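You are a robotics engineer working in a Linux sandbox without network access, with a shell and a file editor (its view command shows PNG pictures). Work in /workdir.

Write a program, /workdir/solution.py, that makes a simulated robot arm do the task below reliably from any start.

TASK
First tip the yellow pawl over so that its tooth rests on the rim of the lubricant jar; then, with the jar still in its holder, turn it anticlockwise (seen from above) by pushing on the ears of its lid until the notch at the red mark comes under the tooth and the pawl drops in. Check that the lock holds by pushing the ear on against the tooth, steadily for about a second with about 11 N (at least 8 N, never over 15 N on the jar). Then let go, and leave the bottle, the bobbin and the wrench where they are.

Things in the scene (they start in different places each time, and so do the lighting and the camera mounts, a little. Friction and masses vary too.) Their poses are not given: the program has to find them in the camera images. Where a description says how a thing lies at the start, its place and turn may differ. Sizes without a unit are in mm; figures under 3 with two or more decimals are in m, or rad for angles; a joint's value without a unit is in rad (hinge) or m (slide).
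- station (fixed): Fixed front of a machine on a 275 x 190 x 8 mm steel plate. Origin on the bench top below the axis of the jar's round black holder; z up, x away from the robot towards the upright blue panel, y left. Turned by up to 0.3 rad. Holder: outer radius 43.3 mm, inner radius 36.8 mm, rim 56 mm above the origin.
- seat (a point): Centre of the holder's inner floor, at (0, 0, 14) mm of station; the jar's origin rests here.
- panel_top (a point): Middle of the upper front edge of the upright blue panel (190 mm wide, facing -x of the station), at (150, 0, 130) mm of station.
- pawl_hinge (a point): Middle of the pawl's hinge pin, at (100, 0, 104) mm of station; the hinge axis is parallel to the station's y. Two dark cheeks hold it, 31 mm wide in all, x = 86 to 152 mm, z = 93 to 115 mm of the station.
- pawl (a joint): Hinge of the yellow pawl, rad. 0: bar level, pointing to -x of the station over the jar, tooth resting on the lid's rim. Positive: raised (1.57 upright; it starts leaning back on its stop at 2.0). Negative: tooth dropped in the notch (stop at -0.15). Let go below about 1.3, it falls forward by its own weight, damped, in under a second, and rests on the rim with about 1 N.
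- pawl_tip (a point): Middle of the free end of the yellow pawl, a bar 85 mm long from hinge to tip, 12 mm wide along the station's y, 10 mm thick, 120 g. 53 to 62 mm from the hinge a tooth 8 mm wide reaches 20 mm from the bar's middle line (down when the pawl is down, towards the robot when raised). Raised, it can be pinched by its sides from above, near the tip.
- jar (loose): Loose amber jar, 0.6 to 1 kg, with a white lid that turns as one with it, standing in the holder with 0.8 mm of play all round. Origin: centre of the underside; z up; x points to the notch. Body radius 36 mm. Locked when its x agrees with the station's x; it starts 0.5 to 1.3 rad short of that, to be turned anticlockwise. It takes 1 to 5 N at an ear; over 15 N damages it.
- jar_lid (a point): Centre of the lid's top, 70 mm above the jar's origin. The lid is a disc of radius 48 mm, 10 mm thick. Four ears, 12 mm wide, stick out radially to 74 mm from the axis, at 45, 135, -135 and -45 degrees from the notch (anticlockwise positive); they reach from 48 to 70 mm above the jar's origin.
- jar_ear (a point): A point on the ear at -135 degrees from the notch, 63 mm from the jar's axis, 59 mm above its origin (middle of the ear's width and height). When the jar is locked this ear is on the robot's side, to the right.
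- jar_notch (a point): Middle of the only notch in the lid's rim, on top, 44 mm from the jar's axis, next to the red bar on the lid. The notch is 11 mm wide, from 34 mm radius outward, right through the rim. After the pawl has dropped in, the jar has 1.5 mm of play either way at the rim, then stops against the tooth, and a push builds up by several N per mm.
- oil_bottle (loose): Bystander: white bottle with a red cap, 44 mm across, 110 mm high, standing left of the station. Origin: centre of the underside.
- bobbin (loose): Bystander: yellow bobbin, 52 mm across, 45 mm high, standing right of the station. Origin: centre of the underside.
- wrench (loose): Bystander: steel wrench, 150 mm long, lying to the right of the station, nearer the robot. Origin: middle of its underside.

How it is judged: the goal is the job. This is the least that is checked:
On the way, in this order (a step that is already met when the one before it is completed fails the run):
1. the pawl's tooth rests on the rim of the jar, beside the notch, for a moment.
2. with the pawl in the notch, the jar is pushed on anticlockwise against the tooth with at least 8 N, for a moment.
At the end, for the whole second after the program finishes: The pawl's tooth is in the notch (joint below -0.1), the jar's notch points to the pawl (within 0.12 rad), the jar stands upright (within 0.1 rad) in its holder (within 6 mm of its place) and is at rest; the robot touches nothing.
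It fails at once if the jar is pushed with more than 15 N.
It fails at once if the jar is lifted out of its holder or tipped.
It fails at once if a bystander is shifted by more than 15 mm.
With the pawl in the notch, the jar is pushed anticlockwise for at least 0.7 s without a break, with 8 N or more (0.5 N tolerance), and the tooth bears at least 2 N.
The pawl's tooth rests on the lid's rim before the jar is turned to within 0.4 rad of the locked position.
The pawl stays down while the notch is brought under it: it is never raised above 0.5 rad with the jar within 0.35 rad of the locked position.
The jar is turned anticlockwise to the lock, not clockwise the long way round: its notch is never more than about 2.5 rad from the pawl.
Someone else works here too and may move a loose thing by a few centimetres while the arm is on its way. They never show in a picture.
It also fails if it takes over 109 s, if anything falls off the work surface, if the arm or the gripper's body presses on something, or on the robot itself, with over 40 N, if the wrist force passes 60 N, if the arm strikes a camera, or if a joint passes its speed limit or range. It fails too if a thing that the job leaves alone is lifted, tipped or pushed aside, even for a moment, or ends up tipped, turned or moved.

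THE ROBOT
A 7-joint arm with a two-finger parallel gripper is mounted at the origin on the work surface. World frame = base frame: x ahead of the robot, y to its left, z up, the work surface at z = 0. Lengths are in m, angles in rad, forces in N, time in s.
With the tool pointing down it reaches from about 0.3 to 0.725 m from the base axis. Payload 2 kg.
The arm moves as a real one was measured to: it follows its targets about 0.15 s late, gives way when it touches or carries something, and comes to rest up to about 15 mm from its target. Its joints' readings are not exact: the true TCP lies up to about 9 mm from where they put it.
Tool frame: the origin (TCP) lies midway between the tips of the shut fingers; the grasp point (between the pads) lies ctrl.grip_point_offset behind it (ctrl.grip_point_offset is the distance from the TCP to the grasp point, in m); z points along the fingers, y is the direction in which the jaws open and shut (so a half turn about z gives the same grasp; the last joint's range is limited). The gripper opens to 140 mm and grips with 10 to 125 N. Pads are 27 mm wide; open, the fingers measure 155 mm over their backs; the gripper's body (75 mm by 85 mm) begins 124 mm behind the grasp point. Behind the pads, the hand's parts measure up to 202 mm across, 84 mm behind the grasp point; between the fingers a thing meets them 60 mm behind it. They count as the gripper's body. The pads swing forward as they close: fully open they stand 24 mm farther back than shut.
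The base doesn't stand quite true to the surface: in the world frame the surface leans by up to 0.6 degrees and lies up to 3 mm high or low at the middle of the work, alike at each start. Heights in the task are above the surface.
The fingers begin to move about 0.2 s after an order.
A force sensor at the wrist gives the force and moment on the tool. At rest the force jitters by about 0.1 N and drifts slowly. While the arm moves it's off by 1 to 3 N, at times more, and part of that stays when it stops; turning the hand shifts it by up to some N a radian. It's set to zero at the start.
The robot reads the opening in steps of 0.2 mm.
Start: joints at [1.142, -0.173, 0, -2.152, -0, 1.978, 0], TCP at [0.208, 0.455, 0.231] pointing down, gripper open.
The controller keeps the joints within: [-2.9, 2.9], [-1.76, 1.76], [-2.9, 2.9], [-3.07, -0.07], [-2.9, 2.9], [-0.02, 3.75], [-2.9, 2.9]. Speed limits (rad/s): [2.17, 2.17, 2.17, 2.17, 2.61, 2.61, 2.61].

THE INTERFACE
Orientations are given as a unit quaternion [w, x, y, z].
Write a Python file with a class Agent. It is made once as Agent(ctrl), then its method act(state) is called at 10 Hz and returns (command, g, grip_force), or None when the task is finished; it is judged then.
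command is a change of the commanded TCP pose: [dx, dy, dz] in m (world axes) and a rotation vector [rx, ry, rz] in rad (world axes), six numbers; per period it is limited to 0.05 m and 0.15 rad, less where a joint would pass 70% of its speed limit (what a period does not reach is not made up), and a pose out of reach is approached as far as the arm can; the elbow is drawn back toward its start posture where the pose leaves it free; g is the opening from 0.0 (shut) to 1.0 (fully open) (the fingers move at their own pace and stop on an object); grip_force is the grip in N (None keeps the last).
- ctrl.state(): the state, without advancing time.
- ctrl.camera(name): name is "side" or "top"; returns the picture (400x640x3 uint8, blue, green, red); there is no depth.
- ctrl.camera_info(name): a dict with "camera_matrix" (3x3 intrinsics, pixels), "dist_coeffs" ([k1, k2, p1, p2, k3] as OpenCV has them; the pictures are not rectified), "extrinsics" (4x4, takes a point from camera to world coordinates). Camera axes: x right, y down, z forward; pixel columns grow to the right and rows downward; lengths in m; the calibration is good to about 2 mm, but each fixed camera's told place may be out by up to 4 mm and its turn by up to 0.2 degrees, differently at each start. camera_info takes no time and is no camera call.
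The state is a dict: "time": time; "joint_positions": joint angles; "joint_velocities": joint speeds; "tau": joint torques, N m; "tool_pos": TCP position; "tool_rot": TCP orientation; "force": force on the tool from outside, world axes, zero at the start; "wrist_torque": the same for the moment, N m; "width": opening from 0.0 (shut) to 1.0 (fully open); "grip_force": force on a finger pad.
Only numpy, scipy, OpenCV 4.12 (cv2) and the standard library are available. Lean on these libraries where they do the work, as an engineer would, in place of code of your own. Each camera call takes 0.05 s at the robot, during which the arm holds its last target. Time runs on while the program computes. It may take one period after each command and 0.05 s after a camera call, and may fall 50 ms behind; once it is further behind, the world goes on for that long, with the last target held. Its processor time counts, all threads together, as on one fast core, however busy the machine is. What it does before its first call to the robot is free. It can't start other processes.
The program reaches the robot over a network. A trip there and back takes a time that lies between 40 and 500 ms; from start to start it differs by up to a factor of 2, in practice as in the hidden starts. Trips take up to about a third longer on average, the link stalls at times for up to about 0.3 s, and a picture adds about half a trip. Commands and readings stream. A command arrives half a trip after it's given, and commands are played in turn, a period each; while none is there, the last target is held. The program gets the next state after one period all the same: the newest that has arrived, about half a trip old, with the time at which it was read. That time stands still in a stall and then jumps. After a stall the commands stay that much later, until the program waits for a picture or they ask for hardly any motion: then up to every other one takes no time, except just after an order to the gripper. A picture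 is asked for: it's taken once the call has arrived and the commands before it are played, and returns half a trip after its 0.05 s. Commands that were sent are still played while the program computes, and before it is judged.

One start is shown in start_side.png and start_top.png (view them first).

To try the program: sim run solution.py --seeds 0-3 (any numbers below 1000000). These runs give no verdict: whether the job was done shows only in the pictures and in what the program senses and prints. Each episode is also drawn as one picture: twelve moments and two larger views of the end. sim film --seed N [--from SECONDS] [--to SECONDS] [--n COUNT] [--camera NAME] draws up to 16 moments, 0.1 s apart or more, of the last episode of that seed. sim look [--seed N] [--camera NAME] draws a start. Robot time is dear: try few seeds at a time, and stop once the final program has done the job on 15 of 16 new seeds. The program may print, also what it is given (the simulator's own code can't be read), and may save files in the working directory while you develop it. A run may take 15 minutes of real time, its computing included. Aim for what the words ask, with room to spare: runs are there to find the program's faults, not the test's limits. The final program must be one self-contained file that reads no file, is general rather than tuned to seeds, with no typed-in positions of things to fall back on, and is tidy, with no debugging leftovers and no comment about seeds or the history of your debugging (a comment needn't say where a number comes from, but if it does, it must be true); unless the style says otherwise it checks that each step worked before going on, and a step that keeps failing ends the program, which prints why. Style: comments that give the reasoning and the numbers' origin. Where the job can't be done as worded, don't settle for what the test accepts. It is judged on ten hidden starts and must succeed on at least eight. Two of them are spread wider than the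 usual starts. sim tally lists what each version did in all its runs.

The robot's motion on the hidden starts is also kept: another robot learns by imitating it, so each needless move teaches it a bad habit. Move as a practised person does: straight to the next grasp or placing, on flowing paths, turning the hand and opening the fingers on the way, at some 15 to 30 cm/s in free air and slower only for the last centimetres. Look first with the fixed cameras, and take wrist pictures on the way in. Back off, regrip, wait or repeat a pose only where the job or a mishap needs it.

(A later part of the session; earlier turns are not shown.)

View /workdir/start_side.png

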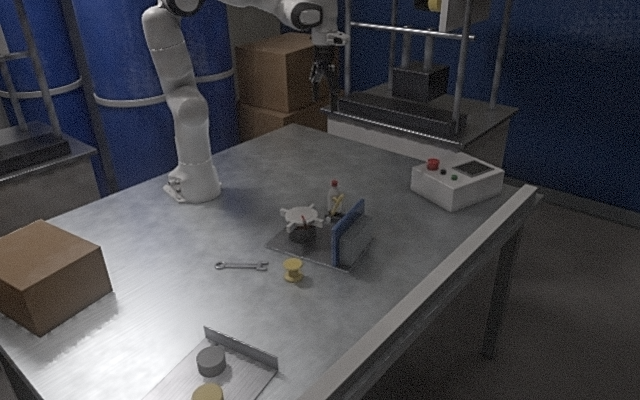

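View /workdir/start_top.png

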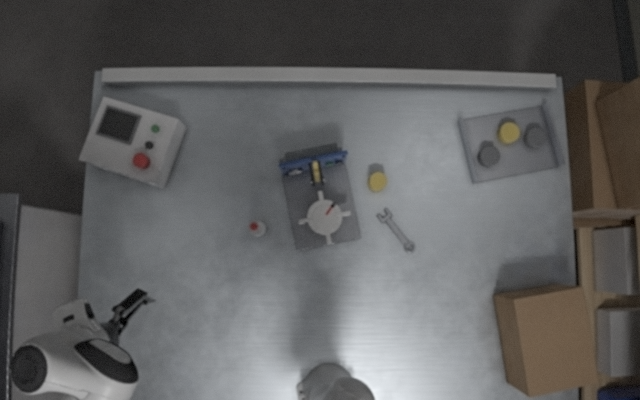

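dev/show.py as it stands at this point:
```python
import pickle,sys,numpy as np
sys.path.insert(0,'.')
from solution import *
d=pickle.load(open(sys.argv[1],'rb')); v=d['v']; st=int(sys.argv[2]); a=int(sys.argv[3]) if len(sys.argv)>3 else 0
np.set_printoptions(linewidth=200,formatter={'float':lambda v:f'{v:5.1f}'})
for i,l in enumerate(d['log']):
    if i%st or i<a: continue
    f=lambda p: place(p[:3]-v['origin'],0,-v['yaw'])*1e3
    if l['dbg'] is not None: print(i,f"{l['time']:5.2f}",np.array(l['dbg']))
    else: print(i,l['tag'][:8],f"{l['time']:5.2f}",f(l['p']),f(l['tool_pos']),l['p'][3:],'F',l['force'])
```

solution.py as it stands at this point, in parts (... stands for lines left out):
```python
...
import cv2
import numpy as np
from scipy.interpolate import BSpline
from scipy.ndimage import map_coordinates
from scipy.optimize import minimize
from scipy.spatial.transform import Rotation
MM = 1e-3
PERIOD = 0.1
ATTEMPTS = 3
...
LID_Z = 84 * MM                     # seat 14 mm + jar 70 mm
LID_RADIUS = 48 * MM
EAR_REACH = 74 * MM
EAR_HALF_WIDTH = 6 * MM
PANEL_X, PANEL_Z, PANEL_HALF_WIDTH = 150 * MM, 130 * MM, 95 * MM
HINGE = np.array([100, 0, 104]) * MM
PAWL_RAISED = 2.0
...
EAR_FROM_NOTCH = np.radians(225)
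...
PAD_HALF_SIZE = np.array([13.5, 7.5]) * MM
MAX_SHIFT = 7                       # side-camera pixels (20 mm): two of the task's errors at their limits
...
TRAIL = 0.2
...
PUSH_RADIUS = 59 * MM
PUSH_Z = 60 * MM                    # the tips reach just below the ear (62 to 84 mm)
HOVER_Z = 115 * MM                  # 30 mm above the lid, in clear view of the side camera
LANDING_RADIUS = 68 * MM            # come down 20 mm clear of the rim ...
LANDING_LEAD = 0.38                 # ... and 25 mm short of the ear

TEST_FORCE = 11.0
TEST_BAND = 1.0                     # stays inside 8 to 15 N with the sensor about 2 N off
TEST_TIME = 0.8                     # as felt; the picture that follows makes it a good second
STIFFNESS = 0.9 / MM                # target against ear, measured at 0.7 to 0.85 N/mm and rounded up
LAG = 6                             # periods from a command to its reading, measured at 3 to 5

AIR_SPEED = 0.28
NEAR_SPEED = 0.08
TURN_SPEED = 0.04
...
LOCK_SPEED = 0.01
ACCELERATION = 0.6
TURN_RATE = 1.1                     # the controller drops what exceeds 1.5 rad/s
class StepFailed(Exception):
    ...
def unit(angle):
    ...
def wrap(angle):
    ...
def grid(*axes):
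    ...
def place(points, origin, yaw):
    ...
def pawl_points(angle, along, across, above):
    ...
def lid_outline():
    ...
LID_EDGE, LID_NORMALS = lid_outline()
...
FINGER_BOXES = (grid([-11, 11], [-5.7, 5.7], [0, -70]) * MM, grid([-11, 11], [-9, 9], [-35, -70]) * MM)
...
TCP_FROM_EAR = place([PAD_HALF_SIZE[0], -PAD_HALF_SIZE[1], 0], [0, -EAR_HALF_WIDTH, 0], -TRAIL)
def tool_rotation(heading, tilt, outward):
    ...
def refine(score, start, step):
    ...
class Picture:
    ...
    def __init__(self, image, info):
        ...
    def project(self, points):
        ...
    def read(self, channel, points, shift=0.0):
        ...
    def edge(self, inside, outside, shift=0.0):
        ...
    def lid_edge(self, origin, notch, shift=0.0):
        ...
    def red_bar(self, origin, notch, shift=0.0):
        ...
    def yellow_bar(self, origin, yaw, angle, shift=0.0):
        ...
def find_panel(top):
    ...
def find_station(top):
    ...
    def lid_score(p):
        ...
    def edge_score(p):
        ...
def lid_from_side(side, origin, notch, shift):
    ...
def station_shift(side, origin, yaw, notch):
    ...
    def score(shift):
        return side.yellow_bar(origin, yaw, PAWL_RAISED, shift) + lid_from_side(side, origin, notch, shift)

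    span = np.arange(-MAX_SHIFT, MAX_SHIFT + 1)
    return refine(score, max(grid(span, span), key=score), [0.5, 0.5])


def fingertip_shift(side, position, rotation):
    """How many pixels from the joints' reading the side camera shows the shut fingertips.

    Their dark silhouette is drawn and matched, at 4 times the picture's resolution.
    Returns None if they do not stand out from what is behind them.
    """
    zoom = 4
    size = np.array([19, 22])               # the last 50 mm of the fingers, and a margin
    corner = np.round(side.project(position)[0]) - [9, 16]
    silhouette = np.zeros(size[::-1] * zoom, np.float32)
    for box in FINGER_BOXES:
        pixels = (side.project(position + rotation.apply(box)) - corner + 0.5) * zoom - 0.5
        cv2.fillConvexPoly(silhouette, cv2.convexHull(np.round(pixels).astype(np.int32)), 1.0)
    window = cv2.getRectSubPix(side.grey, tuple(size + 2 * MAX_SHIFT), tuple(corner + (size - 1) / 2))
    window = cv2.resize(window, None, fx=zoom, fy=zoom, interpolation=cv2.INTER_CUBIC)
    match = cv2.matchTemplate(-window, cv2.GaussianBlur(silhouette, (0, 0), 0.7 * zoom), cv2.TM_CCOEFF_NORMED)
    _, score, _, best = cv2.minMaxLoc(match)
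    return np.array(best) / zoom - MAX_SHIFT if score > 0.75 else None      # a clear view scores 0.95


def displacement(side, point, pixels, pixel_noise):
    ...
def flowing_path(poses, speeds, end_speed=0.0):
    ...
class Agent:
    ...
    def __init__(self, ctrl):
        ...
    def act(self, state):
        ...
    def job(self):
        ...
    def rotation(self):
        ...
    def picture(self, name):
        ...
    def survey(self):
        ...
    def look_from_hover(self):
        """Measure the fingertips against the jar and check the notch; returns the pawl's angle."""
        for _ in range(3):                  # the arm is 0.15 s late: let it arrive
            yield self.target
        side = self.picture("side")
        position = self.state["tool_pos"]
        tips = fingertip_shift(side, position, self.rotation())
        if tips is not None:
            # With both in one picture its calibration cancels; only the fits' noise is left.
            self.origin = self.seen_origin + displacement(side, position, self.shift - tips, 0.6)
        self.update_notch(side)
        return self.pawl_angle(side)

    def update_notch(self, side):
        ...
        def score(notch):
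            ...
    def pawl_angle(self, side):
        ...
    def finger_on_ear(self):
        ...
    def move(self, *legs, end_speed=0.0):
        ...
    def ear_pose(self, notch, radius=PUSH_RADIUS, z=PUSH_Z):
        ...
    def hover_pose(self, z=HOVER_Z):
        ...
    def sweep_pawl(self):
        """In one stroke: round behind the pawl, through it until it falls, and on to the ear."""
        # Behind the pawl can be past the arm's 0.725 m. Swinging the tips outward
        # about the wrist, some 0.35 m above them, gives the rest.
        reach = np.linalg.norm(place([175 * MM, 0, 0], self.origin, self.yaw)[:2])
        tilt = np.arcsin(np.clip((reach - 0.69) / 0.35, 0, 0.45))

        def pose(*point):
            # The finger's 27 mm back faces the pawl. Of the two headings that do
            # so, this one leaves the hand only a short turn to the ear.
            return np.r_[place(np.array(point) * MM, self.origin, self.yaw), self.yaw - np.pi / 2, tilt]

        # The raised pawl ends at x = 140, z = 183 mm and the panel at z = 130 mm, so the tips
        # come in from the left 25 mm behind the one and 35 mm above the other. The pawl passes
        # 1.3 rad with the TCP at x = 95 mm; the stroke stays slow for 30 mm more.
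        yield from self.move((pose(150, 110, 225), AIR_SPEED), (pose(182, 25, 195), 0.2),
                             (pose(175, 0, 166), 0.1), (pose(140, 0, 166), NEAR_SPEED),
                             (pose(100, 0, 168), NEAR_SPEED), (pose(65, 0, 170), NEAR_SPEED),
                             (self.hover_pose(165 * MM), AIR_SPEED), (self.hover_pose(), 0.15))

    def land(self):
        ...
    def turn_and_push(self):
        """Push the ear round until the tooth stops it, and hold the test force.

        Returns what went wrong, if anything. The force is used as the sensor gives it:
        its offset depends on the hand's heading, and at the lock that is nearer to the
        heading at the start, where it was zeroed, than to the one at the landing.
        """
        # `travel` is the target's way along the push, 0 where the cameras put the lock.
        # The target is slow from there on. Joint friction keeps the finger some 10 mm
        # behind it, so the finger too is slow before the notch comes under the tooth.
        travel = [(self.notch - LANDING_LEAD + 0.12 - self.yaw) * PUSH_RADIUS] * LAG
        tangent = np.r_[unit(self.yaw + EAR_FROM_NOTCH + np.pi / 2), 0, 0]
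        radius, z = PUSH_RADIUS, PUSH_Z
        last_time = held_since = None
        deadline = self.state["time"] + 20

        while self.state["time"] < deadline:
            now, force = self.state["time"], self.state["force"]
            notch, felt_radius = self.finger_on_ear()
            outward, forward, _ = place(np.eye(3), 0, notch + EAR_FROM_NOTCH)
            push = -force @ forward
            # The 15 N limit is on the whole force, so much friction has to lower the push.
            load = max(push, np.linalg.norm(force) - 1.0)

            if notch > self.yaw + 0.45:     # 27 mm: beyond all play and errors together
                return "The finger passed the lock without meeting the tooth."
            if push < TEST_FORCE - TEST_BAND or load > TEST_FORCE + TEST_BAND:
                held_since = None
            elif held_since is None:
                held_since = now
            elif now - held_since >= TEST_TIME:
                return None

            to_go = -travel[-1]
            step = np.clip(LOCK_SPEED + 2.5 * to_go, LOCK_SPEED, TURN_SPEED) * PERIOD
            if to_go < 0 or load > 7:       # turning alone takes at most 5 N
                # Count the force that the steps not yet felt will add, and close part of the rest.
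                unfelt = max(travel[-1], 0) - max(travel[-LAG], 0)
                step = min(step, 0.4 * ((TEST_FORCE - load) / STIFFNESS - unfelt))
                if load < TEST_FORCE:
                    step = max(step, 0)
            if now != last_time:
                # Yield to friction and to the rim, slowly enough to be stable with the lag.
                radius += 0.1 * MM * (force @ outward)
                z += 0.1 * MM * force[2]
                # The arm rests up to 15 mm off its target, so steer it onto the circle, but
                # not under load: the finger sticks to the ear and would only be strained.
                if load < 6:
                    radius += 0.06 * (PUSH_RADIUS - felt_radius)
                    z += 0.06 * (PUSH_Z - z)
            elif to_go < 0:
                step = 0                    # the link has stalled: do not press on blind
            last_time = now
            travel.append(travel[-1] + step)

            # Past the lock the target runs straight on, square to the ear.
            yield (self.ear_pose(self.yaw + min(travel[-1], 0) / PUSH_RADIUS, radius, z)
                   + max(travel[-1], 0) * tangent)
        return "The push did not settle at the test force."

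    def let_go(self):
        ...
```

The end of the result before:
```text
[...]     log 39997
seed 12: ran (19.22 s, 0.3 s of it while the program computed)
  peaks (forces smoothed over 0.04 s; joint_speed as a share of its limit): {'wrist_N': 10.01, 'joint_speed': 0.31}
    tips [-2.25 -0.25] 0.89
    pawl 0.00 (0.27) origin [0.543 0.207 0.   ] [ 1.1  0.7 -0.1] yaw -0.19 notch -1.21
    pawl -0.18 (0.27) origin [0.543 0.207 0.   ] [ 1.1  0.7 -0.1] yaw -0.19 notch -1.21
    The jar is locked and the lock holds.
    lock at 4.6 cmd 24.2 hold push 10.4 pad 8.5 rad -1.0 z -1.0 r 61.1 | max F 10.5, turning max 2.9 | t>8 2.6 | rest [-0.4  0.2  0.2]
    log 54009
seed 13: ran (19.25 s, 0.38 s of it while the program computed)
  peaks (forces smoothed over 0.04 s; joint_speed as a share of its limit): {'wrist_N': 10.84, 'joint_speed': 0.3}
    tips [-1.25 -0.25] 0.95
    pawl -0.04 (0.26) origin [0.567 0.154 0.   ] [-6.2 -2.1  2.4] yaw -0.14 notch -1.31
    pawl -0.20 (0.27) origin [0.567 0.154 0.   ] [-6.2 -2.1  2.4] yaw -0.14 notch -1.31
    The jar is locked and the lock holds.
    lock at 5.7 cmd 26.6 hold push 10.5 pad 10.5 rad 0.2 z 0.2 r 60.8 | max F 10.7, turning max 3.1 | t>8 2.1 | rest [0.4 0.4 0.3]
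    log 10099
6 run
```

```bash
cd /workdir; cat > dev/hz.py <<'E'
import pickle,sys
sys.path.insert(0,'.')
from solution import *
import solution
src=open('solution.py').read().replace('if score > 0.75 else None','if print(round(score,2)) is None else None'); G={}; exec(src,G)
rows=[]
for f in sys.argv[1:]:
    d=pickle.load(open(f'dev/r{f}.pkl','rb'));v=d['v'];row=[]
    for k,(n,im,i,st) in enumerate(d['pics'][2:4]):
        pic=Picture(im,d['info'][n]); c=pic.project(v['origin']+[-.02,0,.11])[0].astype(int)-40
        z=cv2.resize(im[c[1]:c[1]+80,c[0]:c[0]+80],None,fx=6,fy=6,interpolation=cv2.INTER_CUBIC)
        if k==0:
            R=Rotation.from_quat(np.roll(st['tool_rot'],-1)); s=G['fingertip_shift'](pic,st['tool_pos'],R); print(f,s,v['shift'])
            for u in pic.project(st['tool_pos']+R.apply(FINGER_BOXES[0]))+s: cv2.circle(z,tuple(np.round((u-c+.5)*6-.5).astype(int)),2,(0,255,0),-1)
        row.append(z)
    rows.append(np.vstack(row))
cv2.imwrite('dev/z.png',np.hstack(rows))
E
python3 dev/hz.py 63536 39997 54009 26697
```

View /workdir/dev/z.png

```text
0.74
63536 [0.5  1.75] [-0.15188599 -0.00445557]
0.7
39997 [ 0.75 -2.75] [ 0.39133596 -0.59235096]
0.89
54009 [-2.25 -0.25] [-1.75758219 -0.19898272]
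0.97
26697 [ 0. -1.] [-1.45131683 -1.46012878]
```

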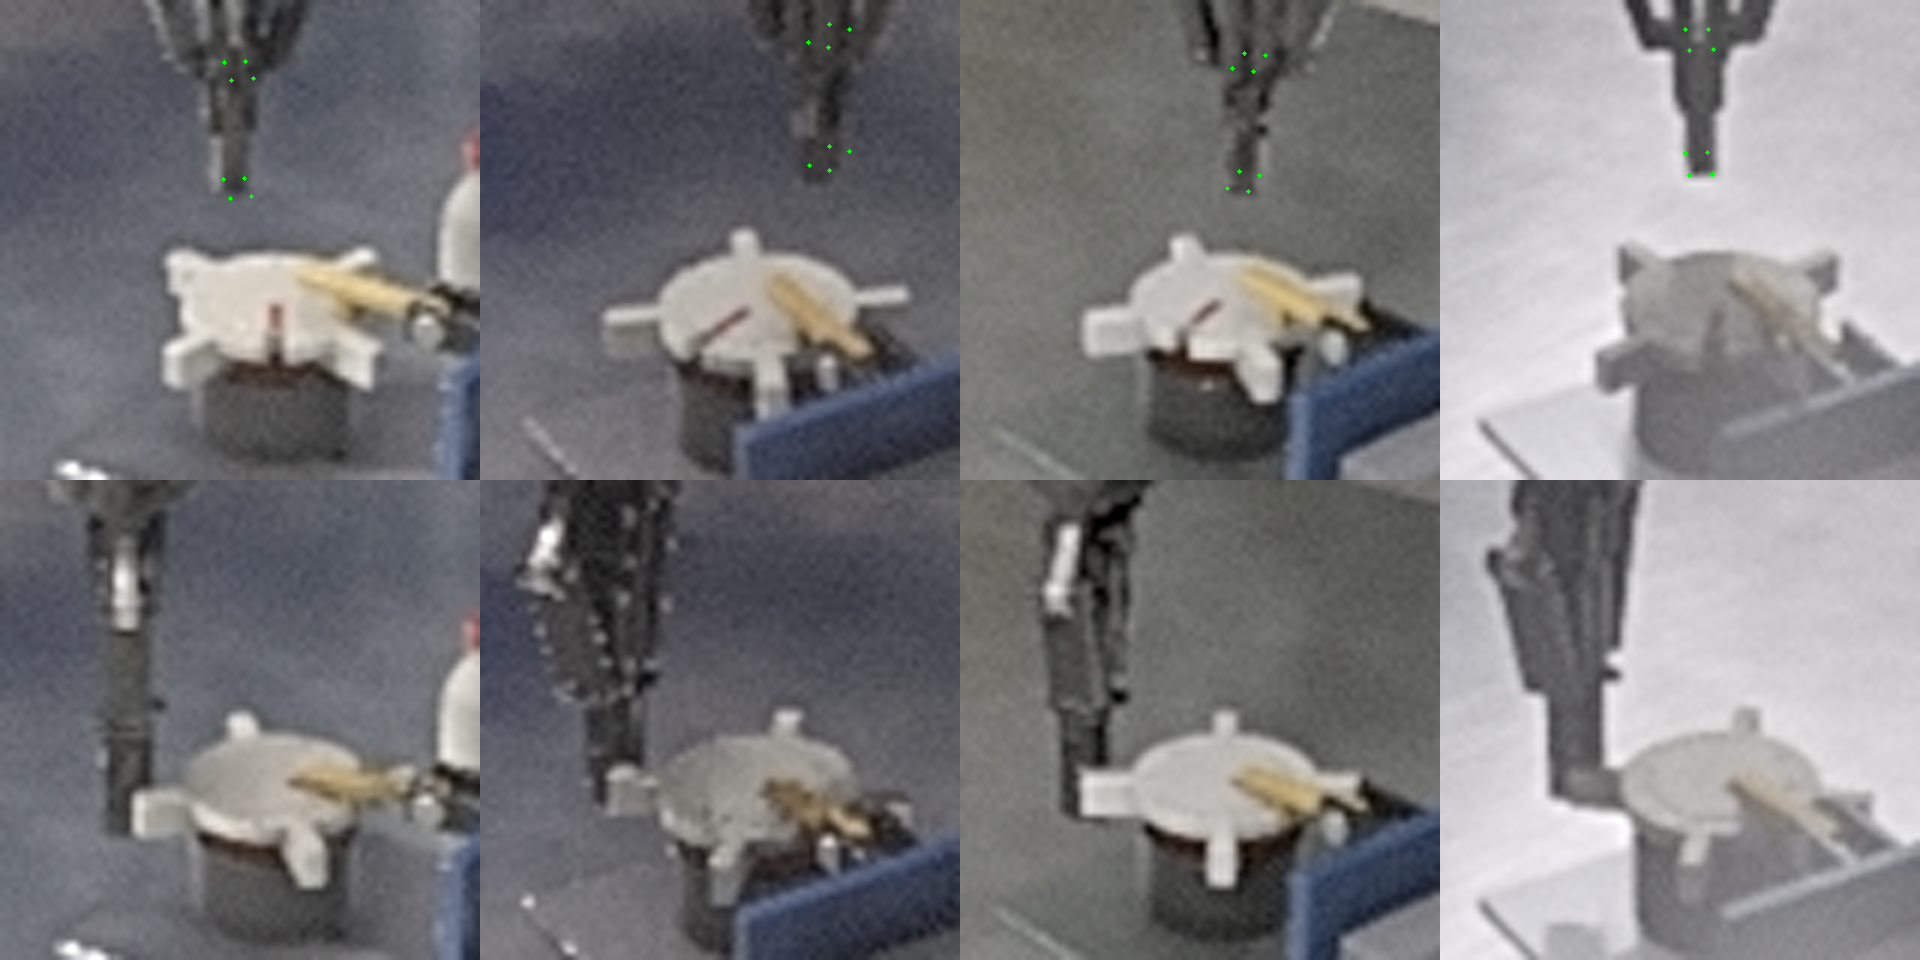

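```bash
cd /workdir; python3 - <<'E'
s=open('solution.py').read()
def rep(a,b):
    global s
    assert a in s,a
    s=s.replace(a,b)
rep('''    return np.array(best) / zoom - MAX_SHIFT if score > 0.75 else None      # a clear view scores 0.95
''','''    # A clear view scores 0.9 or more; at 0.75 a face has merged with the bench and the fit is off.
    return np.array(best) / zoom - MAX_SHIFT if score > 0.82 else None
''')
rep('''TEST_TIME =''','''AIM_FORCE = TEST_FORCE + 0.6        # the push creeps up from below and ends about this much short
TEST_TIME =''')
rep("0.4 * ((TEST_FORCE - load)","0.4 * ((AIM_FORCE - load)")
rep("if load < TEST_FORCE:","if load < AIM_FORCE:")
rep('''            if push < TEST_FORCE - TEST_BAND or load > TEST_FORCE + TEST_BAND:''','''            if push < TEST_FORCE - TEST_BAND or load > AIM_FORCE + TEST_BAND:''')
rep("TEST_BAND = 1.0                     # stays inside 8 to 15 N with the sensor about 2 N off","TEST_BAND = 1.0                     # 10 to 12.6 N: inside 8 to 15 N with the sensor 2 N off")
rep('''            self.origin = self.seen_origin + displacement(side, position, self.shift - tips, 0.6)
''','''            # Without it the two cameras' estimate stands, which the push's margins also cover.
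            self.origin = self.seen_origin + displacement(side, position, self.shift - tips, 0.6)
''')
rep("which the push's margins also cover.","good to some 5 mm as a rule.")
rep("# Without it the two","# Without the tips the two")
open('solution.py','w').write(s)
E
cat solution.py dev/tail.py > dev/run.py
# faults: first sweep misses the pawl sideways; first push runs outside the ear
cat dev/run.py - > dev/inj.py <<'E'
_B=Agent
class Agent(_B):
    n=0
    def survey(s):
        super().survey(); s.origin=s.origin+0.035*unit(s.yaw+np.pi/2)
    def land(s):
        global PUSH_RADIUS,LANDING_RADIUS
        s.n+=1
        PUSH_RADIUS,LANDING_RADIUS=(.084,.086) if s.n==1 else (.059,.068)
        return (yield from super().land())
E
sed 's/tilt = np.arcsin(np.clip((reach - 0.69) \/ 0.35, 0, 0.45))/tilt = np.arcsin(0.45)/' dev/run.py > dev/tilt.py
sim run dev/inj.py --seeds 3 | grep -v -e printed;  sim run dev/tilt.py --seeds 4 | grep -v -e printed; sim run dev/run.py --seeds 5 | grep -v -e printed; sim film --seed 4 --from 3.5 --to 8 --n 12
```

```text
seed 3: ran (36.42 s, 0.11 s of it while the program computed)
  peaks (forces smoothed over 0.04 s; joint_speed as a share of its limit): {'wrist_N': 11.14, 'joint_speed': 0.47}
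    tips [0.5  2.25] 0.92
    pawl 1.99 (0.25) origin [ 0.491 -0.004  0.   ] [-1.2  2.1  2.8] yaw 0.05 notch -1.18
    The pawl stands at 1.99 rad, not on the rim.
    tips [0.5 2. ] 0.91
    pawl -0.01 (0.28) origin [ 0.491 -0.004  0.   ] [-1.   1.8  2.3] yaw 0.05 notch -1.18
    The finger passed the lock without meeting the tooth.
    tips [1.   2.25] 0.92
    pawl -0.01 (0.28) origin [ 0.491 -0.004  0.   ] [-2.2  1.2  2.8] yaw 0.05 notch -1.18
    pawl -0.18 (0.29) origin [ 0.491 -0.004  0.   ] [-2.2  1.2  2.8] yaw 0.05 notch -1.18
    The jar is locked and the lock holds.
    lock at 5.7 cmd 28.2 hold push 10.6 pad 10.8 rad -1.2 z 0.8 r 57.3 | max F 10.8, turning max 2.9 | t>8 1.9 | rest [ 0.2 -0.1 -0.4]
    log 99001
seed 3 drawn, picture: /workdir/pics/film_31_3.png
1 run
seed 4: ran (19.02 s, 0.34 s of it while the program computed)
  peaks (forces smoothed over 0.04 s; joint_speed as a share of its limit): {'wrist_N': 10.99, 'joint_speed': 0.4}
    tips [-2.   0.5] 0.93
    pawl -0.03 (0.23) origin [0.555 0.115 0.   ] [0.5 1.9 1.4] yaw -0.25 notch -1.16
    pawl -0.19 (0.25) origin [0.555 0.115 0.   ] [0.5 1.9 1.4] yaw -0.25 notch -1.16
    The jar is locked and the lock holds.
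    lock at 7.7 cmd 27.9 hold push 10.9 pad 9.3 rad -0.2 z 0.6 r 61.2 | max F 11.0, turning max 3.2 | t>8 1.6 | rest [0.3 0.4 0. ]
    log 82028
seed 4 drawn, picture: /workdir/pics/film_32_4.png
1 run
seed 5: ran (18.37 s, 0.23 s of it while the program computed)
  peaks (forces smoothed over 0.04 s; joint_speed as a share of its limit): {'wrist_N': 11.61, 'joint_speed': 0.29}
    tips [-1.  0.] 0.98
    pawl -0.05 (0.25) origin [0.442 0.124 0.   ] [-0.2  1.3  1.4] yaw -0.12 notch -1.28
    pawl -0.22 (0.26) origin [0.442 0.124 0.   ] [-0.2  1.3  1.4] yaw -0.12 notch -1.28
    The jar is locked and the lock holds.
    lock at 5.9 cmd 26.6 hold push 10.7 pad 11.1 rad 0.0 z 1.0 r 59.2 | max F 11.0, turning max 4.4 | t>8 1.6 | rest [ 0.6 -0.2  0.1]
    log 67420
seed 5 drawn, picture: /workdir/pics/film_33_5.png
1 run
picture: /workdir/pics/part_0_4.png
```

View /workdir/pics/part_0_4.png

```bash
cd /workdir; python3 dev/show.py dev/r82028.pkl 2 30 | head -20; cat solution.py
```

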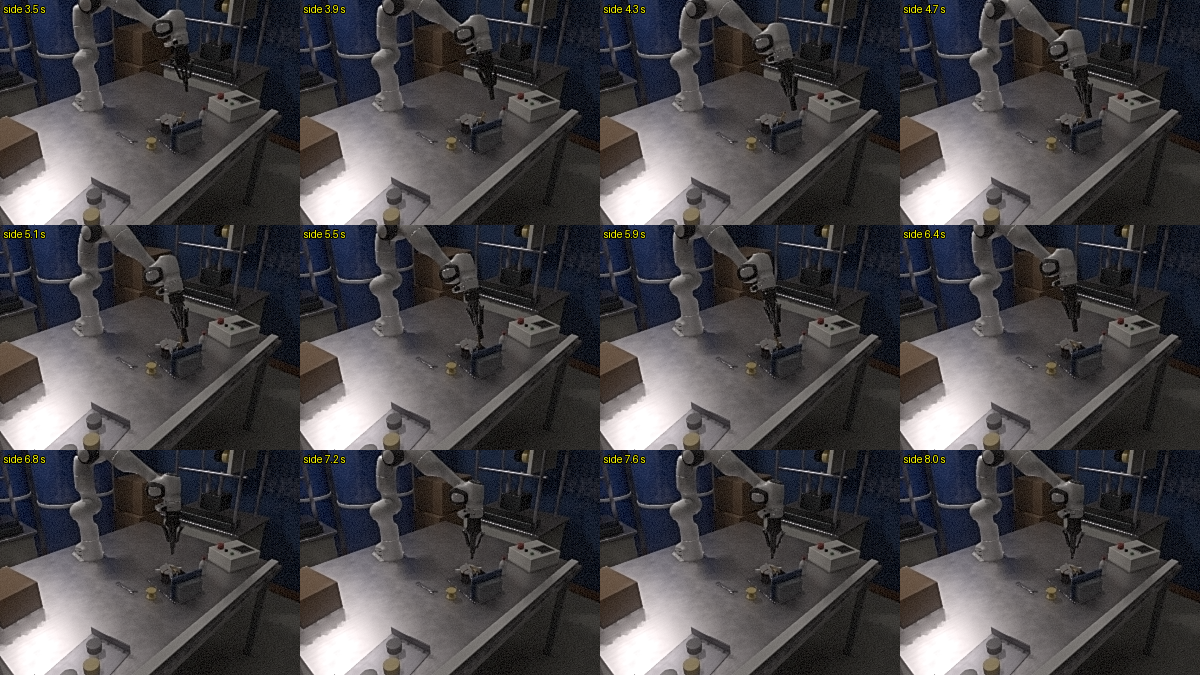

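```text
30 sweep_pa  3.86 [170.5  42.9 198.3] [ 71.7  92.7 213.2] [ -1.8   0.5] F [  0.1   0.4   0.7]
32 sweep_pa  3.97 [175.7  12.3 180.4] [ 95.7  81.9 211.1] [ -1.8   0.5] F [  0.4  -0.7  -1.1]
34 sweep_pa  4.26 [163.3  -1.4 166.8] [153.6  43.6 199.9] [ -1.8   0.5] F [  1.5   0.4  -1.4]
36 sweep_pa  4.46 [145.5  -3.2 164.9] [166.9  27.2 191.6] [ -1.8   0.5] F [  0.8   1.7   0.2]
38 sweep_pa  4.66 [129.1  -3.2 165.3] [170.3   3.2 176.2] [ -1.8   0.5] F [  2.3   0.3  -0.2]
40 sweep_pa  4.86 [113.2  -3.2 166.0] [165.9  -6.1 160.3] [ -1.8   0.5] F [  3.2  -0.4   2.3]
42 sweep_pa  5.06 [ 97.4  -3.2 166.8] [153.9  -5.7 165.0] [ -1.8   0.5] F [  2.2  -0.5   4.1]
44 sweep_pa  5.26 [ 81.5  -1.8 167.4] [135.9  -5.7 168.8] [ -1.8   0.5] F [  2.1  -1.9   6.6]
46 sweep_pa  5.45 [ 64.3   3.4 167.5] [118.1  -5.6 168.9] [ -1.8   0.4] F [ -0.3  -1.4   5.1]
48 sweep_pa  5.66 [ 43.9  12.3 167.2] [ 97.7  -5.4 164.3] [ -1.7   0.4] F [  0.4   0.9   0.7]
50 sweep_pa  5.86 [ 18.5  25.4 165.9] [ 81.2   0.4 160.6] [ -1.6   0.3] F [  0.4   0.0  -0.3]
52 sweep_pa  6.06 [-12.9  42.8 159.8] [ 69.3   7.5 163.8] [ -1.4   0.1] F [  1.1   0.8  -0.5]
54 sweep_pa  6.26 [-41.8  59.5 138.5] [ 47.9  14.1 163.4] [ -1.2   0.0] F [  0.1   0.3  -0.0]
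56 sweep_pa  6.47 [-48.0  63.1 116.7] [ 19.8  26.0 163.3] [ -1.2   0.0] F [  0.1  -0.9  -1.2]
58 look_fro  6.66 [-48.0  63.2 113.7] [-14.5  40.5 160.5] [ -1.2   0.0] F [ -0.1  -0.1   1.6]
60 look_fro  6.86 [-48.0  63.2 113.7] [-41.4  55.1 137.5] [ -1.2   0.0] F [  0.0   1.9   0.4]
62 land  7.63 [-47.8  63.7 103.4] [-45.5  59.7 111.8] [ -1.2   0.0] F [  0.6   0.8  -0.3]
64 land  7.82 [-47.5  63.9  88.1] [-45.5  59.7 111.8] [ -1.2   0.0] F [  0.8   0.8  -0.3]
66 land  8.03 [-47.3  62.8  73.7] [-46.8  59.4 109.7] [ -1.2   0.0] F [  0.7   0.9   1.0]
68 land  8.22 [-47.2  58.9  62.1] [-52.0  56.4  95.3] [ -1.1   0.0] F [  1.0   0.7   0.3]
"""Tip the pawl onto the jar's lid, turn the jar until it locks, and prove the lock.

The shut fingers are the only tool: they sweep the pawl over from behind, come
down between two ears of the lid and push one ear round against the tooth.

The top camera finds the station and the notch. The arm then hides them from
above, so the side camera checks the pawl and measures the fingertips against
the jar, which cancels most of the cameras' and the joints' errors. The wrist
force governs the push.

Sizes of things are the task's. Lengths are in m, angles in rad, forces in N.
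"""
import cv2
import numpy as np
from scipy.interpolate import BSpline
from scipy.ndimage import map_coordinates
from scipy.optimize import minimize
from scipy.spatial.transform import Rotation

MM = 1e-3
PERIOD = 0.1
ATTEMPTS = 3

# The station, in its own frame.
LID_Z = 84 * MM                     # seat 14 mm + jar 70 mm
LID_RADIUS = 48 * MM
EAR_REACH = 74 * MM
EAR_HALF_WIDTH = 6 * MM
PANEL_X, PANEL_Z, PANEL_HALF_WIDTH = 150 * MM, 130 * MM, 95 * MM
HINGE = np.array([100, 0, 104]) * MM
PAWL_RAISED = 2.0
# Of the four ears, this one stays on the robot's side, clear of pawl and panel.
EAR_FROM_NOTCH = np.radians(225)

# Half sizes of the shut fingertips along the tool's x and y: the pads are 27 mm
# wide, and the fingers measure 155 mm over their backs when 140 mm open.
PAD_HALF_SIZE = np.array([13.5, 7.5]) * MM
MAX_SHIFT = 7                       # side-camera pixels (20 mm): two of the task's errors at their limits

# The push. The hand trails the ear a little, so that only the finger's inner edge
# bears on it: laid flat, the finger snags on the ear's outer corner.
TRAIL = 0.2
# That edge runs 11 mm outside the rim and 15 mm inside the ear's end. Brushing the
# rim is felt and yielded to, missing the ear is not, hence the lean to the inside.
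PUSH_RADIUS = 59 * MM
PUSH_Z = 60 * MM                    # the tips reach just below the ear (62 to 84 mm)
HOVER_Z = 115 * MM                  # 30 mm above the lid, in clear view of the side camera
LANDING_RADIUS = 68 * MM            # come down 20 mm clear of the rim ...
LANDING_LEAD = 0.38                 # ... and 25 mm short of the ear

TEST_FORCE = 11.0
TEST_BAND = 1.0                     # 10 to 12.6 N: inside 8 to 15 N with the sensor 2 N off
AIM_FORCE = TEST_FORCE + 0.6        # the push creeps up from below and ends about this much short
TEST_TIME = 0.8                     # as felt; the picture that follows makes it a good second
STIFFNESS = 0.9 / MM                # target against ear, measured at 0.7 to 0.85 N/mm and rounded up
LAG = 6                             # periods from a command to its reading, measured at 3 to 5

AIR_SPEED = 0.28
NEAR_SPEED = 0.08
TURN_SPEED = 0.04
# At this speed the notch's 3 mm of play takes 0.4 s to pass, so the pawl is
# right down before the notch's side can pinch it.
LOCK_SPEED = 0.01
ACCELERATION = 0.6
TURN_RATE = 1.1                     # the controller drops what exceeds 1.5 rad/s


class StepFailed(Exception):
    """A step cannot be completed; the message says why."""


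# ---------------------------------------------------------------- geometry

def unit(angle):
    return np.array([np.cos(angle), np.sin(angle), 0.0])


def wrap(angle):
    return (angle + np.pi) % (2 * np.pi) - np.pi


def grid(*axes):
    """Every combination of the axes' values, one per row."""
    return np.stack(np.meshgrid(*axes, indexing="ij"), -1).reshape(-1, len(axes))


def place(points, origin, yaw):
    """World positions of points given in an upright frame."""
    return np.asarray(points) @ [unit(yaw), unit(yaw + np.pi / 2), [0, 0, 1]] + origin


def pawl_points(angle, along, across, above):
    """A grid of points on the pawl at a hinge angle, in the station's frame."""
    c, s = np.cos(angle), np.sin(angle)
    return HINGE + grid(along, across, above) * MM @ [[-c, 0, s], [0, 1, 0], [s, 0, c]]


def lid_outline():
    """Points on the edge of the lid's top, and their outward normals, with the notch along x."""
    normals = [unit(np.radians(d)) for d in range(15, 350, 5) if abs(d % 90 - 45) > 12]
    points = [n * LID_RADIUS for n in normals]
    for ear in np.radians([45, 135, 225, 315]):
        for sideways in (unit(ear + np.pi / 2), unit(ear - np.pi / 2)):
            for radius in np.linspace(53, 71, 6) * MM:
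                points.append(radius * unit(ear) + EAR_HALF_WIDTH * sideways)
                normals.append(sideways)
            points.append(EAR_REACH * unit(ear) + 2 * MM * sideways)
            normals.append(unit(ear))
    return np.array(points) + [0, 0, LID_Z], np.array(normals)


LID_EDGE, LID_NORMALS = lid_outline()
# The shut fingers in the tool's frame, as fitted to side pictures: a blade that thickens 35 mm up.
FINGER_BOXES = (grid([-11, 11], [-5.7, 5.7], [0, -70]) * MM, grid([-11, 11], [-9, 9], [-35, -70]) * MM)
# The TCP from the point of the ear's middle line that is being pushed (x outward, y forward).
TCP_FROM_EAR = place([PAD_HALF_SIZE[0], -PAD_HALF_SIZE[1], 0], [0, -EAR_HALF_WIDTH, 0], -TRAIL)


def tool_rotation(heading, tilt, outward):
    """Fingers down, the tool's x at `heading`, then the tips swung by `tilt` towards `outward`."""
    return (Rotation.from_rotvec(tilt * unit(outward - np.pi / 2))
            * Rotation.from_euler("xz", [np.pi, heading]))


# ------------------------------------------------------------------ vision

def refine(score, start, step):
    """The local maximum of `score` near `start`; `step` gives each parameter's scale."""
    start, step = np.asarray(start, float), np.asarray(step)
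    simplex = np.vstack([np.zeros(len(start)), np.eye(len(start))])
    found = minimize(lambda u: -score(start + u * step), simplex[0], method="Nelder-Mead",
                     options={"initial_simplex": simplex, "xatol": 0.05, "fatol": np.inf})
    return start + found.x * step


class Picture:
    """A camera picture that is read at world points."""

    def __init__(self, image, info):
        self.info = info
        b, g, r = cv2.split(cv2.GaussianBlur(image.astype(np.float32), (0, 0), 0.6))
        self.grey = (b + g + r) / 3
        # Colours relative to brightness outlast the lighting; the 20 calms the noise in the dark.
        level = self.grey + 20
        self.blue = (b - r) / level
        self.red = (r - g) / level
        self.yellow = ((r + g) / 2 - b) / level

    def project(self, points):
        """Pixels of world points. Written out because cv2.projectPoints, which also
        works out derivatives, is too slow for the searches while the arm waits."""
        pose, matrix = self.info["extrinsics"], self.info["camera_matrix"]
        k1, k2, p1, p2, k3 = self.info["dist_coeffs"]
        x, y, z = ((np.reshape(points, (-1, 3)) - pose[:3, 3]) @ pose[:3, :3]).T
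        x, y = x / z, y / z
        r2 = x * x + y * y
        radial = 1 + r2 * (k1 + r2 * (k2 + r2 * k3))
        bent = np.c_[x * radial + 2 * p1 * x * y + p2 * (r2 + 2 * x * x),
                     y * radial + 2 * p2 * x * y + p1 * (r2 + 2 * y * y)]
        return bent @ matrix[:2, :2].T + matrix[:2, 2]

    def read(self, channel, points, shift=0.0):
        """A channel's values where the points show, moved by `shift` pixels."""
        return map_coordinates(channel, (self.project(points) + shift).T[::-1], order=1, mode="nearest")

    def edge(self, inside, outside, shift=0.0):
        """How much brighter it is inside than outside, -1 to 1, so that glints count little."""
        return np.tanh((self.read(self.grey, inside, shift) - self.read(self.grey, outside, shift)) / 25)

    def lid_edge(self, origin, notch, shift=0.0):
        gap = 2.5 * MM * LID_NORMALS        # about a pixel
        return self.edge(place(LID_EDGE - gap, origin, notch), place(LID_EDGE + gap, origin, notch), shift)

    def red_bar(self, origin, notch, shift=0.0):
        """How much redder the lid is on the line to the notch than 8 mm to either side."""
        points = grid(np.linspace(12, 30, 7) * MM, [-8 * MM, 0, 8 * MM], [LID_Z])
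        red = self.read(self.red, place(points, origin, notch), shift).reshape(-1, 3)
        return red.mean(0) @ [-0.5, 1, -0.5]

    def yellow_bar(self, origin, yaw, angle, shift=0.0):
        """How yellow the picture is on the outer part of the pawl at a hinge angle."""
        points = pawl_points(angle, np.linspace(30, 82, 12), [-3, 3], [-2, 2])
        return self.read(self.yellow, place(points, origin, yaw), shift).mean()


def find_panel(top):
    """A rough station origin and yaw: the best match of a blue strip as long as the panel."""
    cell = 4 * MM
    xs, ys = np.arange(0.35, 0.95, cell), np.arange(-0.45, 0.45, cell)     # what the arm can work on
    blue = top.read(top.blue, grid(xs, ys, [PANEL_Z])).reshape(len(xs), len(ys))
    span = np.arange(-30, 31) * cell
    matches = []
    for yaw in np.arange(-0.7, 0.71, 0.05):
        depth, width, _ = np.abs(place(grid(span, span, [0]), 0, -yaw)).T
        strip = (depth < 10 * MM) & (width < PANEL_HALF_WIDTH)
        around = (depth < 35 * MM) & (width < PANEL_HALF_WIDTH + 20 * MM) & ~strip
        kernel = (strip / strip.sum() - around / around.sum()).reshape(len(span), -1)
        _, score, _, (j, i) = cv2.minMaxLoc(cv2.filter2D(blue, -1, kernel))
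        matches.append((score, xs[i], ys[j], yaw))
    score, x, y, yaw = max(matches)
    if score < 0.05:                        # the panel scores 0.12 to 0.25
        raise StepFailed("the blue panel is not in the top picture")
    return np.array([x, y, 0]) - PANEL_X * unit(yaw), yaw


def find_station(top):
    """The station's origin and yaw, and the notch's direction, from the top picture."""
    origin, yaw = find_panel(top)

    # The lid roughly, as a bright disc with a red bar, then exactly, by its whole outline.
    span = np.arange(-24, 25, 2) * MM
    centres = origin + grid(span, span, [0])
    ring = np.array([unit(a) for a in np.linspace(0, 2 * np.pi, 40, endpoint=False)])
    inside, outside = (centres[:, None] + ring * (LID_RADIUS + d) + [0, 0, LID_Z] for d in (-3 * MM, 3 * MM))
    origin = centres[top.edge(inside, outside).reshape(len(centres), -1).mean(1).argmax()]
    notch = max(np.arange(-np.pi, np.pi, 0.05), key=lambda a: top.red_bar(origin, a))

    def lid_score(p):
        return top.lid_edge([*p[:2], 0], p[2]).mean() + top.red_bar([*p[:2], 0], p[2])

    x, y, notch = refine(lid_score, [*origin[:2], notch], [2 * MM, 2 * MM, 0.05])
    origin = np.array([x, y, 0])
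    # A true fit scores 0.5 to 1 on the outline and 0.07 to 0.1 on the bar.
    if top.lid_edge(origin, notch).mean() < 0.15 or top.red_bar(origin, notch) < 0.03:
        raise StepFailed("the lid and its red bar are not in front of the panel")

    # The yaw from the panel's back edge, the longest clean line on the station.
    def edge_score(p):
        along = np.linspace(-90, 90, 37) * MM
        front, back = (top.read(top.blue, place(grid([p[0] + d], along, [PANEL_Z]), origin, p[1]))
                       for d in (-3 * MM, 3 * MM))
        return (front - back).mean()

    start = max(grid(PANEL_X + np.arange(6, 21, 2) * MM, yaw + np.arange(-0.09, 0.1, 0.03)), key=edge_score)
    _, yaw = refine(edge_score, start, [2 * MM, 0.02])
    return origin, yaw, yaw + wrap(notch - yaw)


def lid_from_side(side, origin, notch, shift):
    """How well the lid fits the side picture, where it may be lighter or darker than the bench."""
    return side.red_bar(origin, notch, shift) + 0.3 * np.abs(side.lid_edge(origin, notch, shift)).mean()


def station_shift(side, origin, yaw, notch):
    """How many pixels from the top camera's estimate the side camera shows the station."""
    def score(shift):
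        return side.yellow_bar(origin, yaw, PAWL_RAISED, shift) + lid_from_side(side, origin, notch, shift)

    span = np.arange(-MAX_SHIFT, MAX_SHIFT + 1)
    return refine(score, max(grid(span, span), key=score), [0.5, 0.5])


def fingertip_shift(side, position, rotation):
    """How many pixels from the joints' reading the side camera shows the shut fingertips.

    Their dark silhouette is drawn and matched, at 4 times the picture's resolution.
    Returns None if they do not stand out from what is behind them.
    """
    zoom = 4
    size = np.array([19, 22])               # the last 50 mm of the fingers, and a margin
    corner = np.round(side.project(position)[0]) - [9, 16]
    silhouette = np.zeros(size[::-1] * zoom, np.float32)
    for box in FINGER_BOXES:
        pixels = (side.project(position + rotation.apply(box)) - corner + 0.5) * zoom - 0.5
        cv2.fillConvexPoly(silhouette, cv2.convexHull(np.round(pixels).astype(np.int32)), 1.0)
    window = cv2.getRectSubPix(side.grey, tuple(size + 2 * MAX_SHIFT), tuple(corner + (size - 1) / 2))
    window = cv2.resize(window, None, fx=zoom, fy=zoom, interpolation=cv2.INTER_CUBIC)
    match = cv2.matchTemplate(-window, cv2.GaussianBlur(silhouette, (0, 0), 0.7 * zoom), cv2.TM_CCOEFF_NORMED)
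    _, score, _, best = cv2.minMaxLoc(match)
    # A clear view scores 0.9 or more; at 0.75 a face has merged with the bench and the fit is off.
    return np.array(best) / zoom - MAX_SHIFT if score > 0.82 else None


def displacement(side, point, pixels, pixel_noise):
    """The likeliest displacement of `point` that moves it by `pixels` in the side picture.

    One picture says nothing along its line of sight, so it is weighed against the
    typical error: about half the limits given for the cameras and the joints.
    """
    slope = (side.project(point + MM * np.eye(3)) - side.project(point)).T / MM
    prior = np.diag(np.array([4.5, 4.5, 3.5]) * MM) ** 2
    return prior @ slope.T @ np.linalg.solve(slope @ prior @ slope.T + pixel_noise ** 2 * np.eye(2), pixels)


# ------------------------------------------------------------------- motion

def flowing_path(poses, speeds, end_speed=0.0):
    """One pose per period along a smooth curve, starting from rest.

    A pose is (x, y, z, heading, tilt). The curve begins and ends on the outer poses
    and rounds off the inner ones; `speeds` limits the TCP's speed near each.
    """
    degree = min(3, len(poses) - 1)
    knots = np.r_[[0] * degree, np.linspace(0, 1, len(poses) - degree + 1), [1] * degree]
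    curve = BSpline(knots, np.c_[poses, speeds], degree)(np.linspace(0, 1, 400))
    steps = np.diff(curve, axis=0)
    # Turning counts as distance, so that the turn rate is limited along with the speed.
    limit = curve[:, 5].copy()
    lengths = np.maximum(np.linalg.norm(steps[:, :3], axis=1),
                         np.linalg.norm(steps[:, 3:5], axis=1) * limit[1:] / TURN_RATE) + 1e-9
    limit[[0, -1]] = 0, end_speed
    for i, length in enumerate(lengths):
        limit[i + 1] = min(limit[i + 1], np.sqrt(limit[i] ** 2 + 2 * ACCELERATION * length))
    for i, length in reversed(list(enumerate(lengths))):
        limit[i] = min(limit[i], np.sqrt(limit[i + 1] ** 2 + 2 * ACCELERATION * length))
    times = np.r_[0, np.cumsum(2 * lengths / (limit[1:] + limit[:-1]))]
    ticks = np.linspace(0, times[-1], int(np.ceil(times[-1] / PERIOD)) + 1)[1:]
    return np.array([np.interp(ticks, times, column) for column in curve[:, :5].T]).T


class Agent:
    """Runs `job`, a generator that yields the pose to command in each period."""

    def __init__(self, ctrl):
        self.ctrl = ctrl
        self.state = None
        self.target = None          # the pose last commanded
        self.seen_origin = None     # the station as the top camera gives it
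        self.origin = None          # the station as the arm's own readings must meet it
        self.yaw = None             # the station's x, which is the notch's direction when locked
        self.notch = None
        self.shift = None           # pixels from `seen_origin` to the station in the side picture
        self.steps = self.job()

    def act(self, state):
        self.state = state
        if self.target is None:
            x_axis = self.rotation().apply([1, 0, 0])
            self.target = np.r_[state["tool_pos"], np.arctan2(x_axis[1], x_axis[0]), 0.0]
        try:
            pose = next(self.steps)
        except StopIteration:
            return None
        except StepFailed as reason:
            print(f"Stopped: {reason}.")
            return None
        turn = tool_rotation(*pose[3:], self.yaw) * tool_rotation(*self.target[3:], self.yaw).inv()
        command = np.r_[pose[:3] - self.target[:3], turn.as_rotvec()]
        self.target = pose
        return command, 0.0, 40.0           # the fingers shut on the way in and stay shut

    def job(self):
        self.survey()

        for _ in range(ATTEMPTS):
            yield from self.sweep_pawl()
            pawl_on_rim = yield from self.look_from_hover()
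            if abs(pawl_on_rim) < 0.25:
                break
            print(f"The pawl stands at {pawl_on_rim:.2f} rad, not on the rim.")
        else:
            raise StepFailed("the pawl will not tip over")

        for attempt in range(ATTEMPTS):
            if attempt:
                yield from self.move((self.hover_pose(), NEAR_SPEED))
                yield from self.look_from_hover()
            fault = (yield from self.land()) or (yield from self.turn_and_push())
            # The pawl drops 0.15 rad into the notch; compared with itself it needs no calibration.
            if not fault and self.pawl_angle(self.picture("side")) > pawl_on_rim - 0.07:
                fault = "The jar stopped, but the pawl is not in the notch."
            yield from self.let_go()
            if not fault:
                print("The jar is locked and the lock holds.")
                return
            print(fault)
            self.update_notch(self.picture("side"))
        raise StepFailed("the jar will not lock")

    # ---- sensing

    def rotation(self):
        return Rotation.from_quat(np.roll(self.state["tool_rot"], -1))

    def picture(self, name):
        picture = Picture(self.ctrl.camera(name), self.ctrl.camera_info(name))
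        self.state = self.ctrl.state()
        return picture

    def survey(self):
        """Find the station and the notch while the arm is still out of the way."""
        for tries_left in reversed(range(ATTEMPTS)):
            try:
                self.seen_origin, self.yaw, self.notch = find_station(self.picture("top"))
                break
            except StepFailed:
                if not tries_left:
                    raise
        side = self.picture("side")
        self.shift = station_shift(side, self.seen_origin, self.yaw, self.notch)
        # The side camera's own calibration is worth about 1.8 pixels (5 mm).
        self.origin = self.seen_origin + displacement(side, self.seen_origin, self.shift, 1.8)

    def look_from_hover(self):
        """Measure the fingertips against the jar and check the notch; returns the pawl's angle."""
        for _ in range(3):                  # the arm is 0.15 s late: let it arrive
            yield self.target
        side = self.picture("side")
        position = self.state["tool_pos"]
        tips = fingertip_shift(side, position, self.rotation())
        if tips is not None:
            # With both in one picture its calibration cancels; only the fits' noise is left.
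            # Without the tips the two cameras' estimate stands, good to some 5 mm as a rule.
            self.origin = self.seen_origin + displacement(side, position, self.shift - tips, 0.6)
        self.update_notch(side)
        return self.pawl_angle(side)

    def update_notch(self, side):
        """Follow the jar if it has clearly been turned since it was last seen."""
        def score(notch):
            return lid_from_side(side, self.seen_origin, notch, self.shift)

        notch = max(self.yaw + np.arange(-1.9, 0.4, 0.02), key=score)
        if abs(notch - self.notch) > 0.12 and score(notch) > score(self.notch) + 0.02:
            self.notch = notch

    def pawl_angle(self, side):
        return max(np.arange(-0.3, 2.1, 0.01),
                   key=lambda angle: side.yellow_bar(self.seen_origin, self.yaw, angle, self.shift))

    def finger_on_ear(self):
        """Where the finger is, as the `notch` and `radius` that `ear_pose` would need."""
        x, y, _ = self.state["tool_pos"] - self.origin
        along = np.sqrt(x * x + y * y - TCP_FROM_EAR[1] ** 2)
        notch = np.arctan2(y, x) - np.arctan2(TCP_FROM_EAR[1], along) - EAR_FROM_NOTCH
        return self.yaw + wrap(notch - self.yaw), along - TCP_FROM_EAR[0]

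    # ---- moving

    def move(self, *legs, end_speed=0.0):
        """The poses that flow from the present target through (pose, speed) pairs."""
        poses, speeds = zip(*legs)
        return flowing_path([self.target, *poses], [speeds[0], *speeds], end_speed)

    def ear_pose(self, notch, radius=PUSH_RADIUS, z=PUSH_Z):
        """The pose that touches the ear at `radius` when the notch points to `notch`."""
        ear = notch + EAR_FROM_NOTCH
        return np.r_[place(TCP_FROM_EAR + [radius, 0, z], self.origin, ear), ear - np.pi - TRAIL, 0.0]

    def hover_pose(self, z=HOVER_Z):
        return self.ear_pose(self.notch - LANDING_LEAD, LANDING_RADIUS, z)

    def sweep_pawl(self):
        """In one stroke: round behind the pawl, through it until it falls, and on to the ear."""
        # Behind the pawl can be past the arm's 0.725 m. Swinging the tips outward
        # about the wrist, some 0.35 m above them, gives the rest.
        reach = np.linalg.norm(place([175 * MM, 0, 0], self.origin, self.yaw)[:2])
        tilt = np.arcsin(np.clip((reach - 0.69) / 0.35, 0, 0.45))

        def pose(*point):
            # The finger's 27 mm back faces the pawl. Of the two headings that do
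            # so, this one leaves the hand only a short turn to the ear.
            return np.r_[place(np.array(point) * MM, self.origin, self.yaw), self.yaw - np.pi / 2, tilt]

        # The raised pawl ends at x = 140, z = 183 mm and the panel at z = 130 mm, so the tips
        # come in from the left 25 mm behind the one and 35 mm above the other. The pawl passes
        # 1.3 rad with the TCP at x = 95 mm; the stroke stays slow for 30 mm more.
        yield from self.move((pose(150, 110, 225), AIR_SPEED), (pose(182, 25, 195), 0.2),
                             (pose(175, 0, 166), 0.1), (pose(140, 0, 166), NEAR_SPEED),
                             (pose(100, 0, 168), NEAR_SPEED), (pose(65, 0, 170), NEAR_SPEED),
                             (self.hover_pose(165 * MM), AIR_SPEED), (self.hover_pose(), 0.15))

    def land(self):
        """Come down between two ears, curving into the turn. Returns what went wrong, if anything."""
        for pose in self.move((self.hover_pose(PUSH_Z), NEAR_SPEED),
                              (self.ear_pose(self.notch - LANDING_LEAD + 0.12), TURN_SPEED),
                              end_speed=TURN_SPEED):
            if np.linalg.norm(self.state["force"]) > 6:     # twice the sensor's error in motion
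                return "The fingers met something on the way down."
            yield pose
        return None

    def turn_and_push(self):
        """Push the ear round until the tooth stops it, and hold the test force.

        Returns what went wrong, if anything. The force is used as the sensor gives it:
        its offset depends on the hand's heading, and at the lock that is nearer to the
        heading at the start, where it was zeroed, than to the one at the landing.
        """
        # `travel` is the target's way along the push, 0 where the cameras put the lock.
        # The target is slow from there on. Joint friction keeps the finger some 10 mm
        # behind it, so the finger too is slow before the notch comes under the tooth.
        travel = [(self.notch - LANDING_LEAD + 0.12 - self.yaw) * PUSH_RADIUS] * LAG
        tangent = np.r_[unit(self.yaw + EAR_FROM_NOTCH + np.pi / 2), 0, 0]
        radius, z = PUSH_RADIUS, PUSH_Z
        last_time = held_since = None
        deadline = self.state["time"] + 20

        while self.state["time"] < deadline:
            now, force = self.state["time"], self.state["force"]
            notch, felt_radius = self.finger_on_ear()
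            outward, forward, _ = place(np.eye(3), 0, notch + EAR_FROM_NOTCH)
            push = -force @ forward
            # The 15 N limit is on the whole force, so much friction has to lower the push.
            load = max(push, np.linalg.norm(force) - 1.0)

            if notch > self.yaw + 0.45:     # 27 mm: beyond all play and errors together
                return "The finger passed the lock without meeting the tooth."
            if push < TEST_FORCE - TEST_BAND or load > AIM_FORCE + TEST_BAND:
                held_since = None
            elif held_since is None:
                held_since = now
            elif now - held_since >= TEST_TIME:
                return None

            to_go = -travel[-1]
            step = np.clip(LOCK_SPEED + 2.5 * to_go, LOCK_SPEED, TURN_SPEED) * PERIOD
            if to_go < 0 or load > 7:       # turning alone takes at most 5 N
                # Count the force that the steps not yet felt will add, and close part of the rest.
                unfelt = max(travel[-1], 0) - max(travel[-LAG], 0)
                step = min(step, 0.4 * ((AIM_FORCE - load) / STIFFNESS - unfelt))
                if load < AIM_FORCE:
                    step = max(step, 0)
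            if now != last_time:
                # Yield to friction and to the rim, slowly enough to be stable with the lag.
                radius += 0.1 * MM * (force @ outward)
                z += 0.1 * MM * force[2]
                # The arm rests up to 15 mm off its target, so steer it onto the circle, but
                # not under load: the finger sticks to the ear and would only be strained.
                if load < 6:
                    radius += 0.06 * (PUSH_RADIUS - felt_radius)
                    z += 0.06 * (PUSH_Z - z)
            elif to_go < 0:
                step = 0                    # the link has stalled: do not press on blind
            last_time = now
            travel.append(travel[-1] + step)

            # Past the lock the target runs straight on, square to the ear.
            yield (self.ear_pose(self.yaw + min(travel[-1], 0) / PUSH_RADIUS, radius, z)
                   + max(travel[-1], 0) * tangent)
        return "The push did not settle at the test force."

    def let_go(self):
        """Take the load off the ear before rising, lest friction lift the jar."""
        notch, radius = self.finger_on_ear()
        z = self.state["tool_pos"][2] - self.origin[2]
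        yield from self.move((self.ear_pose(notch - 0.05, radius, z), 0.06),
                             (self.ear_pose(notch - 0.17, radius + 2 * MM, z), 0.06),
                             (self.ear_pose(notch - 0.22, radius + 6 * MM, z + 15 * MM), 0.12),
                             (self.ear_pose(notch - 0.22, radius + 9 * MM, HOVER_Z + 15 * MM), 0.2))
```

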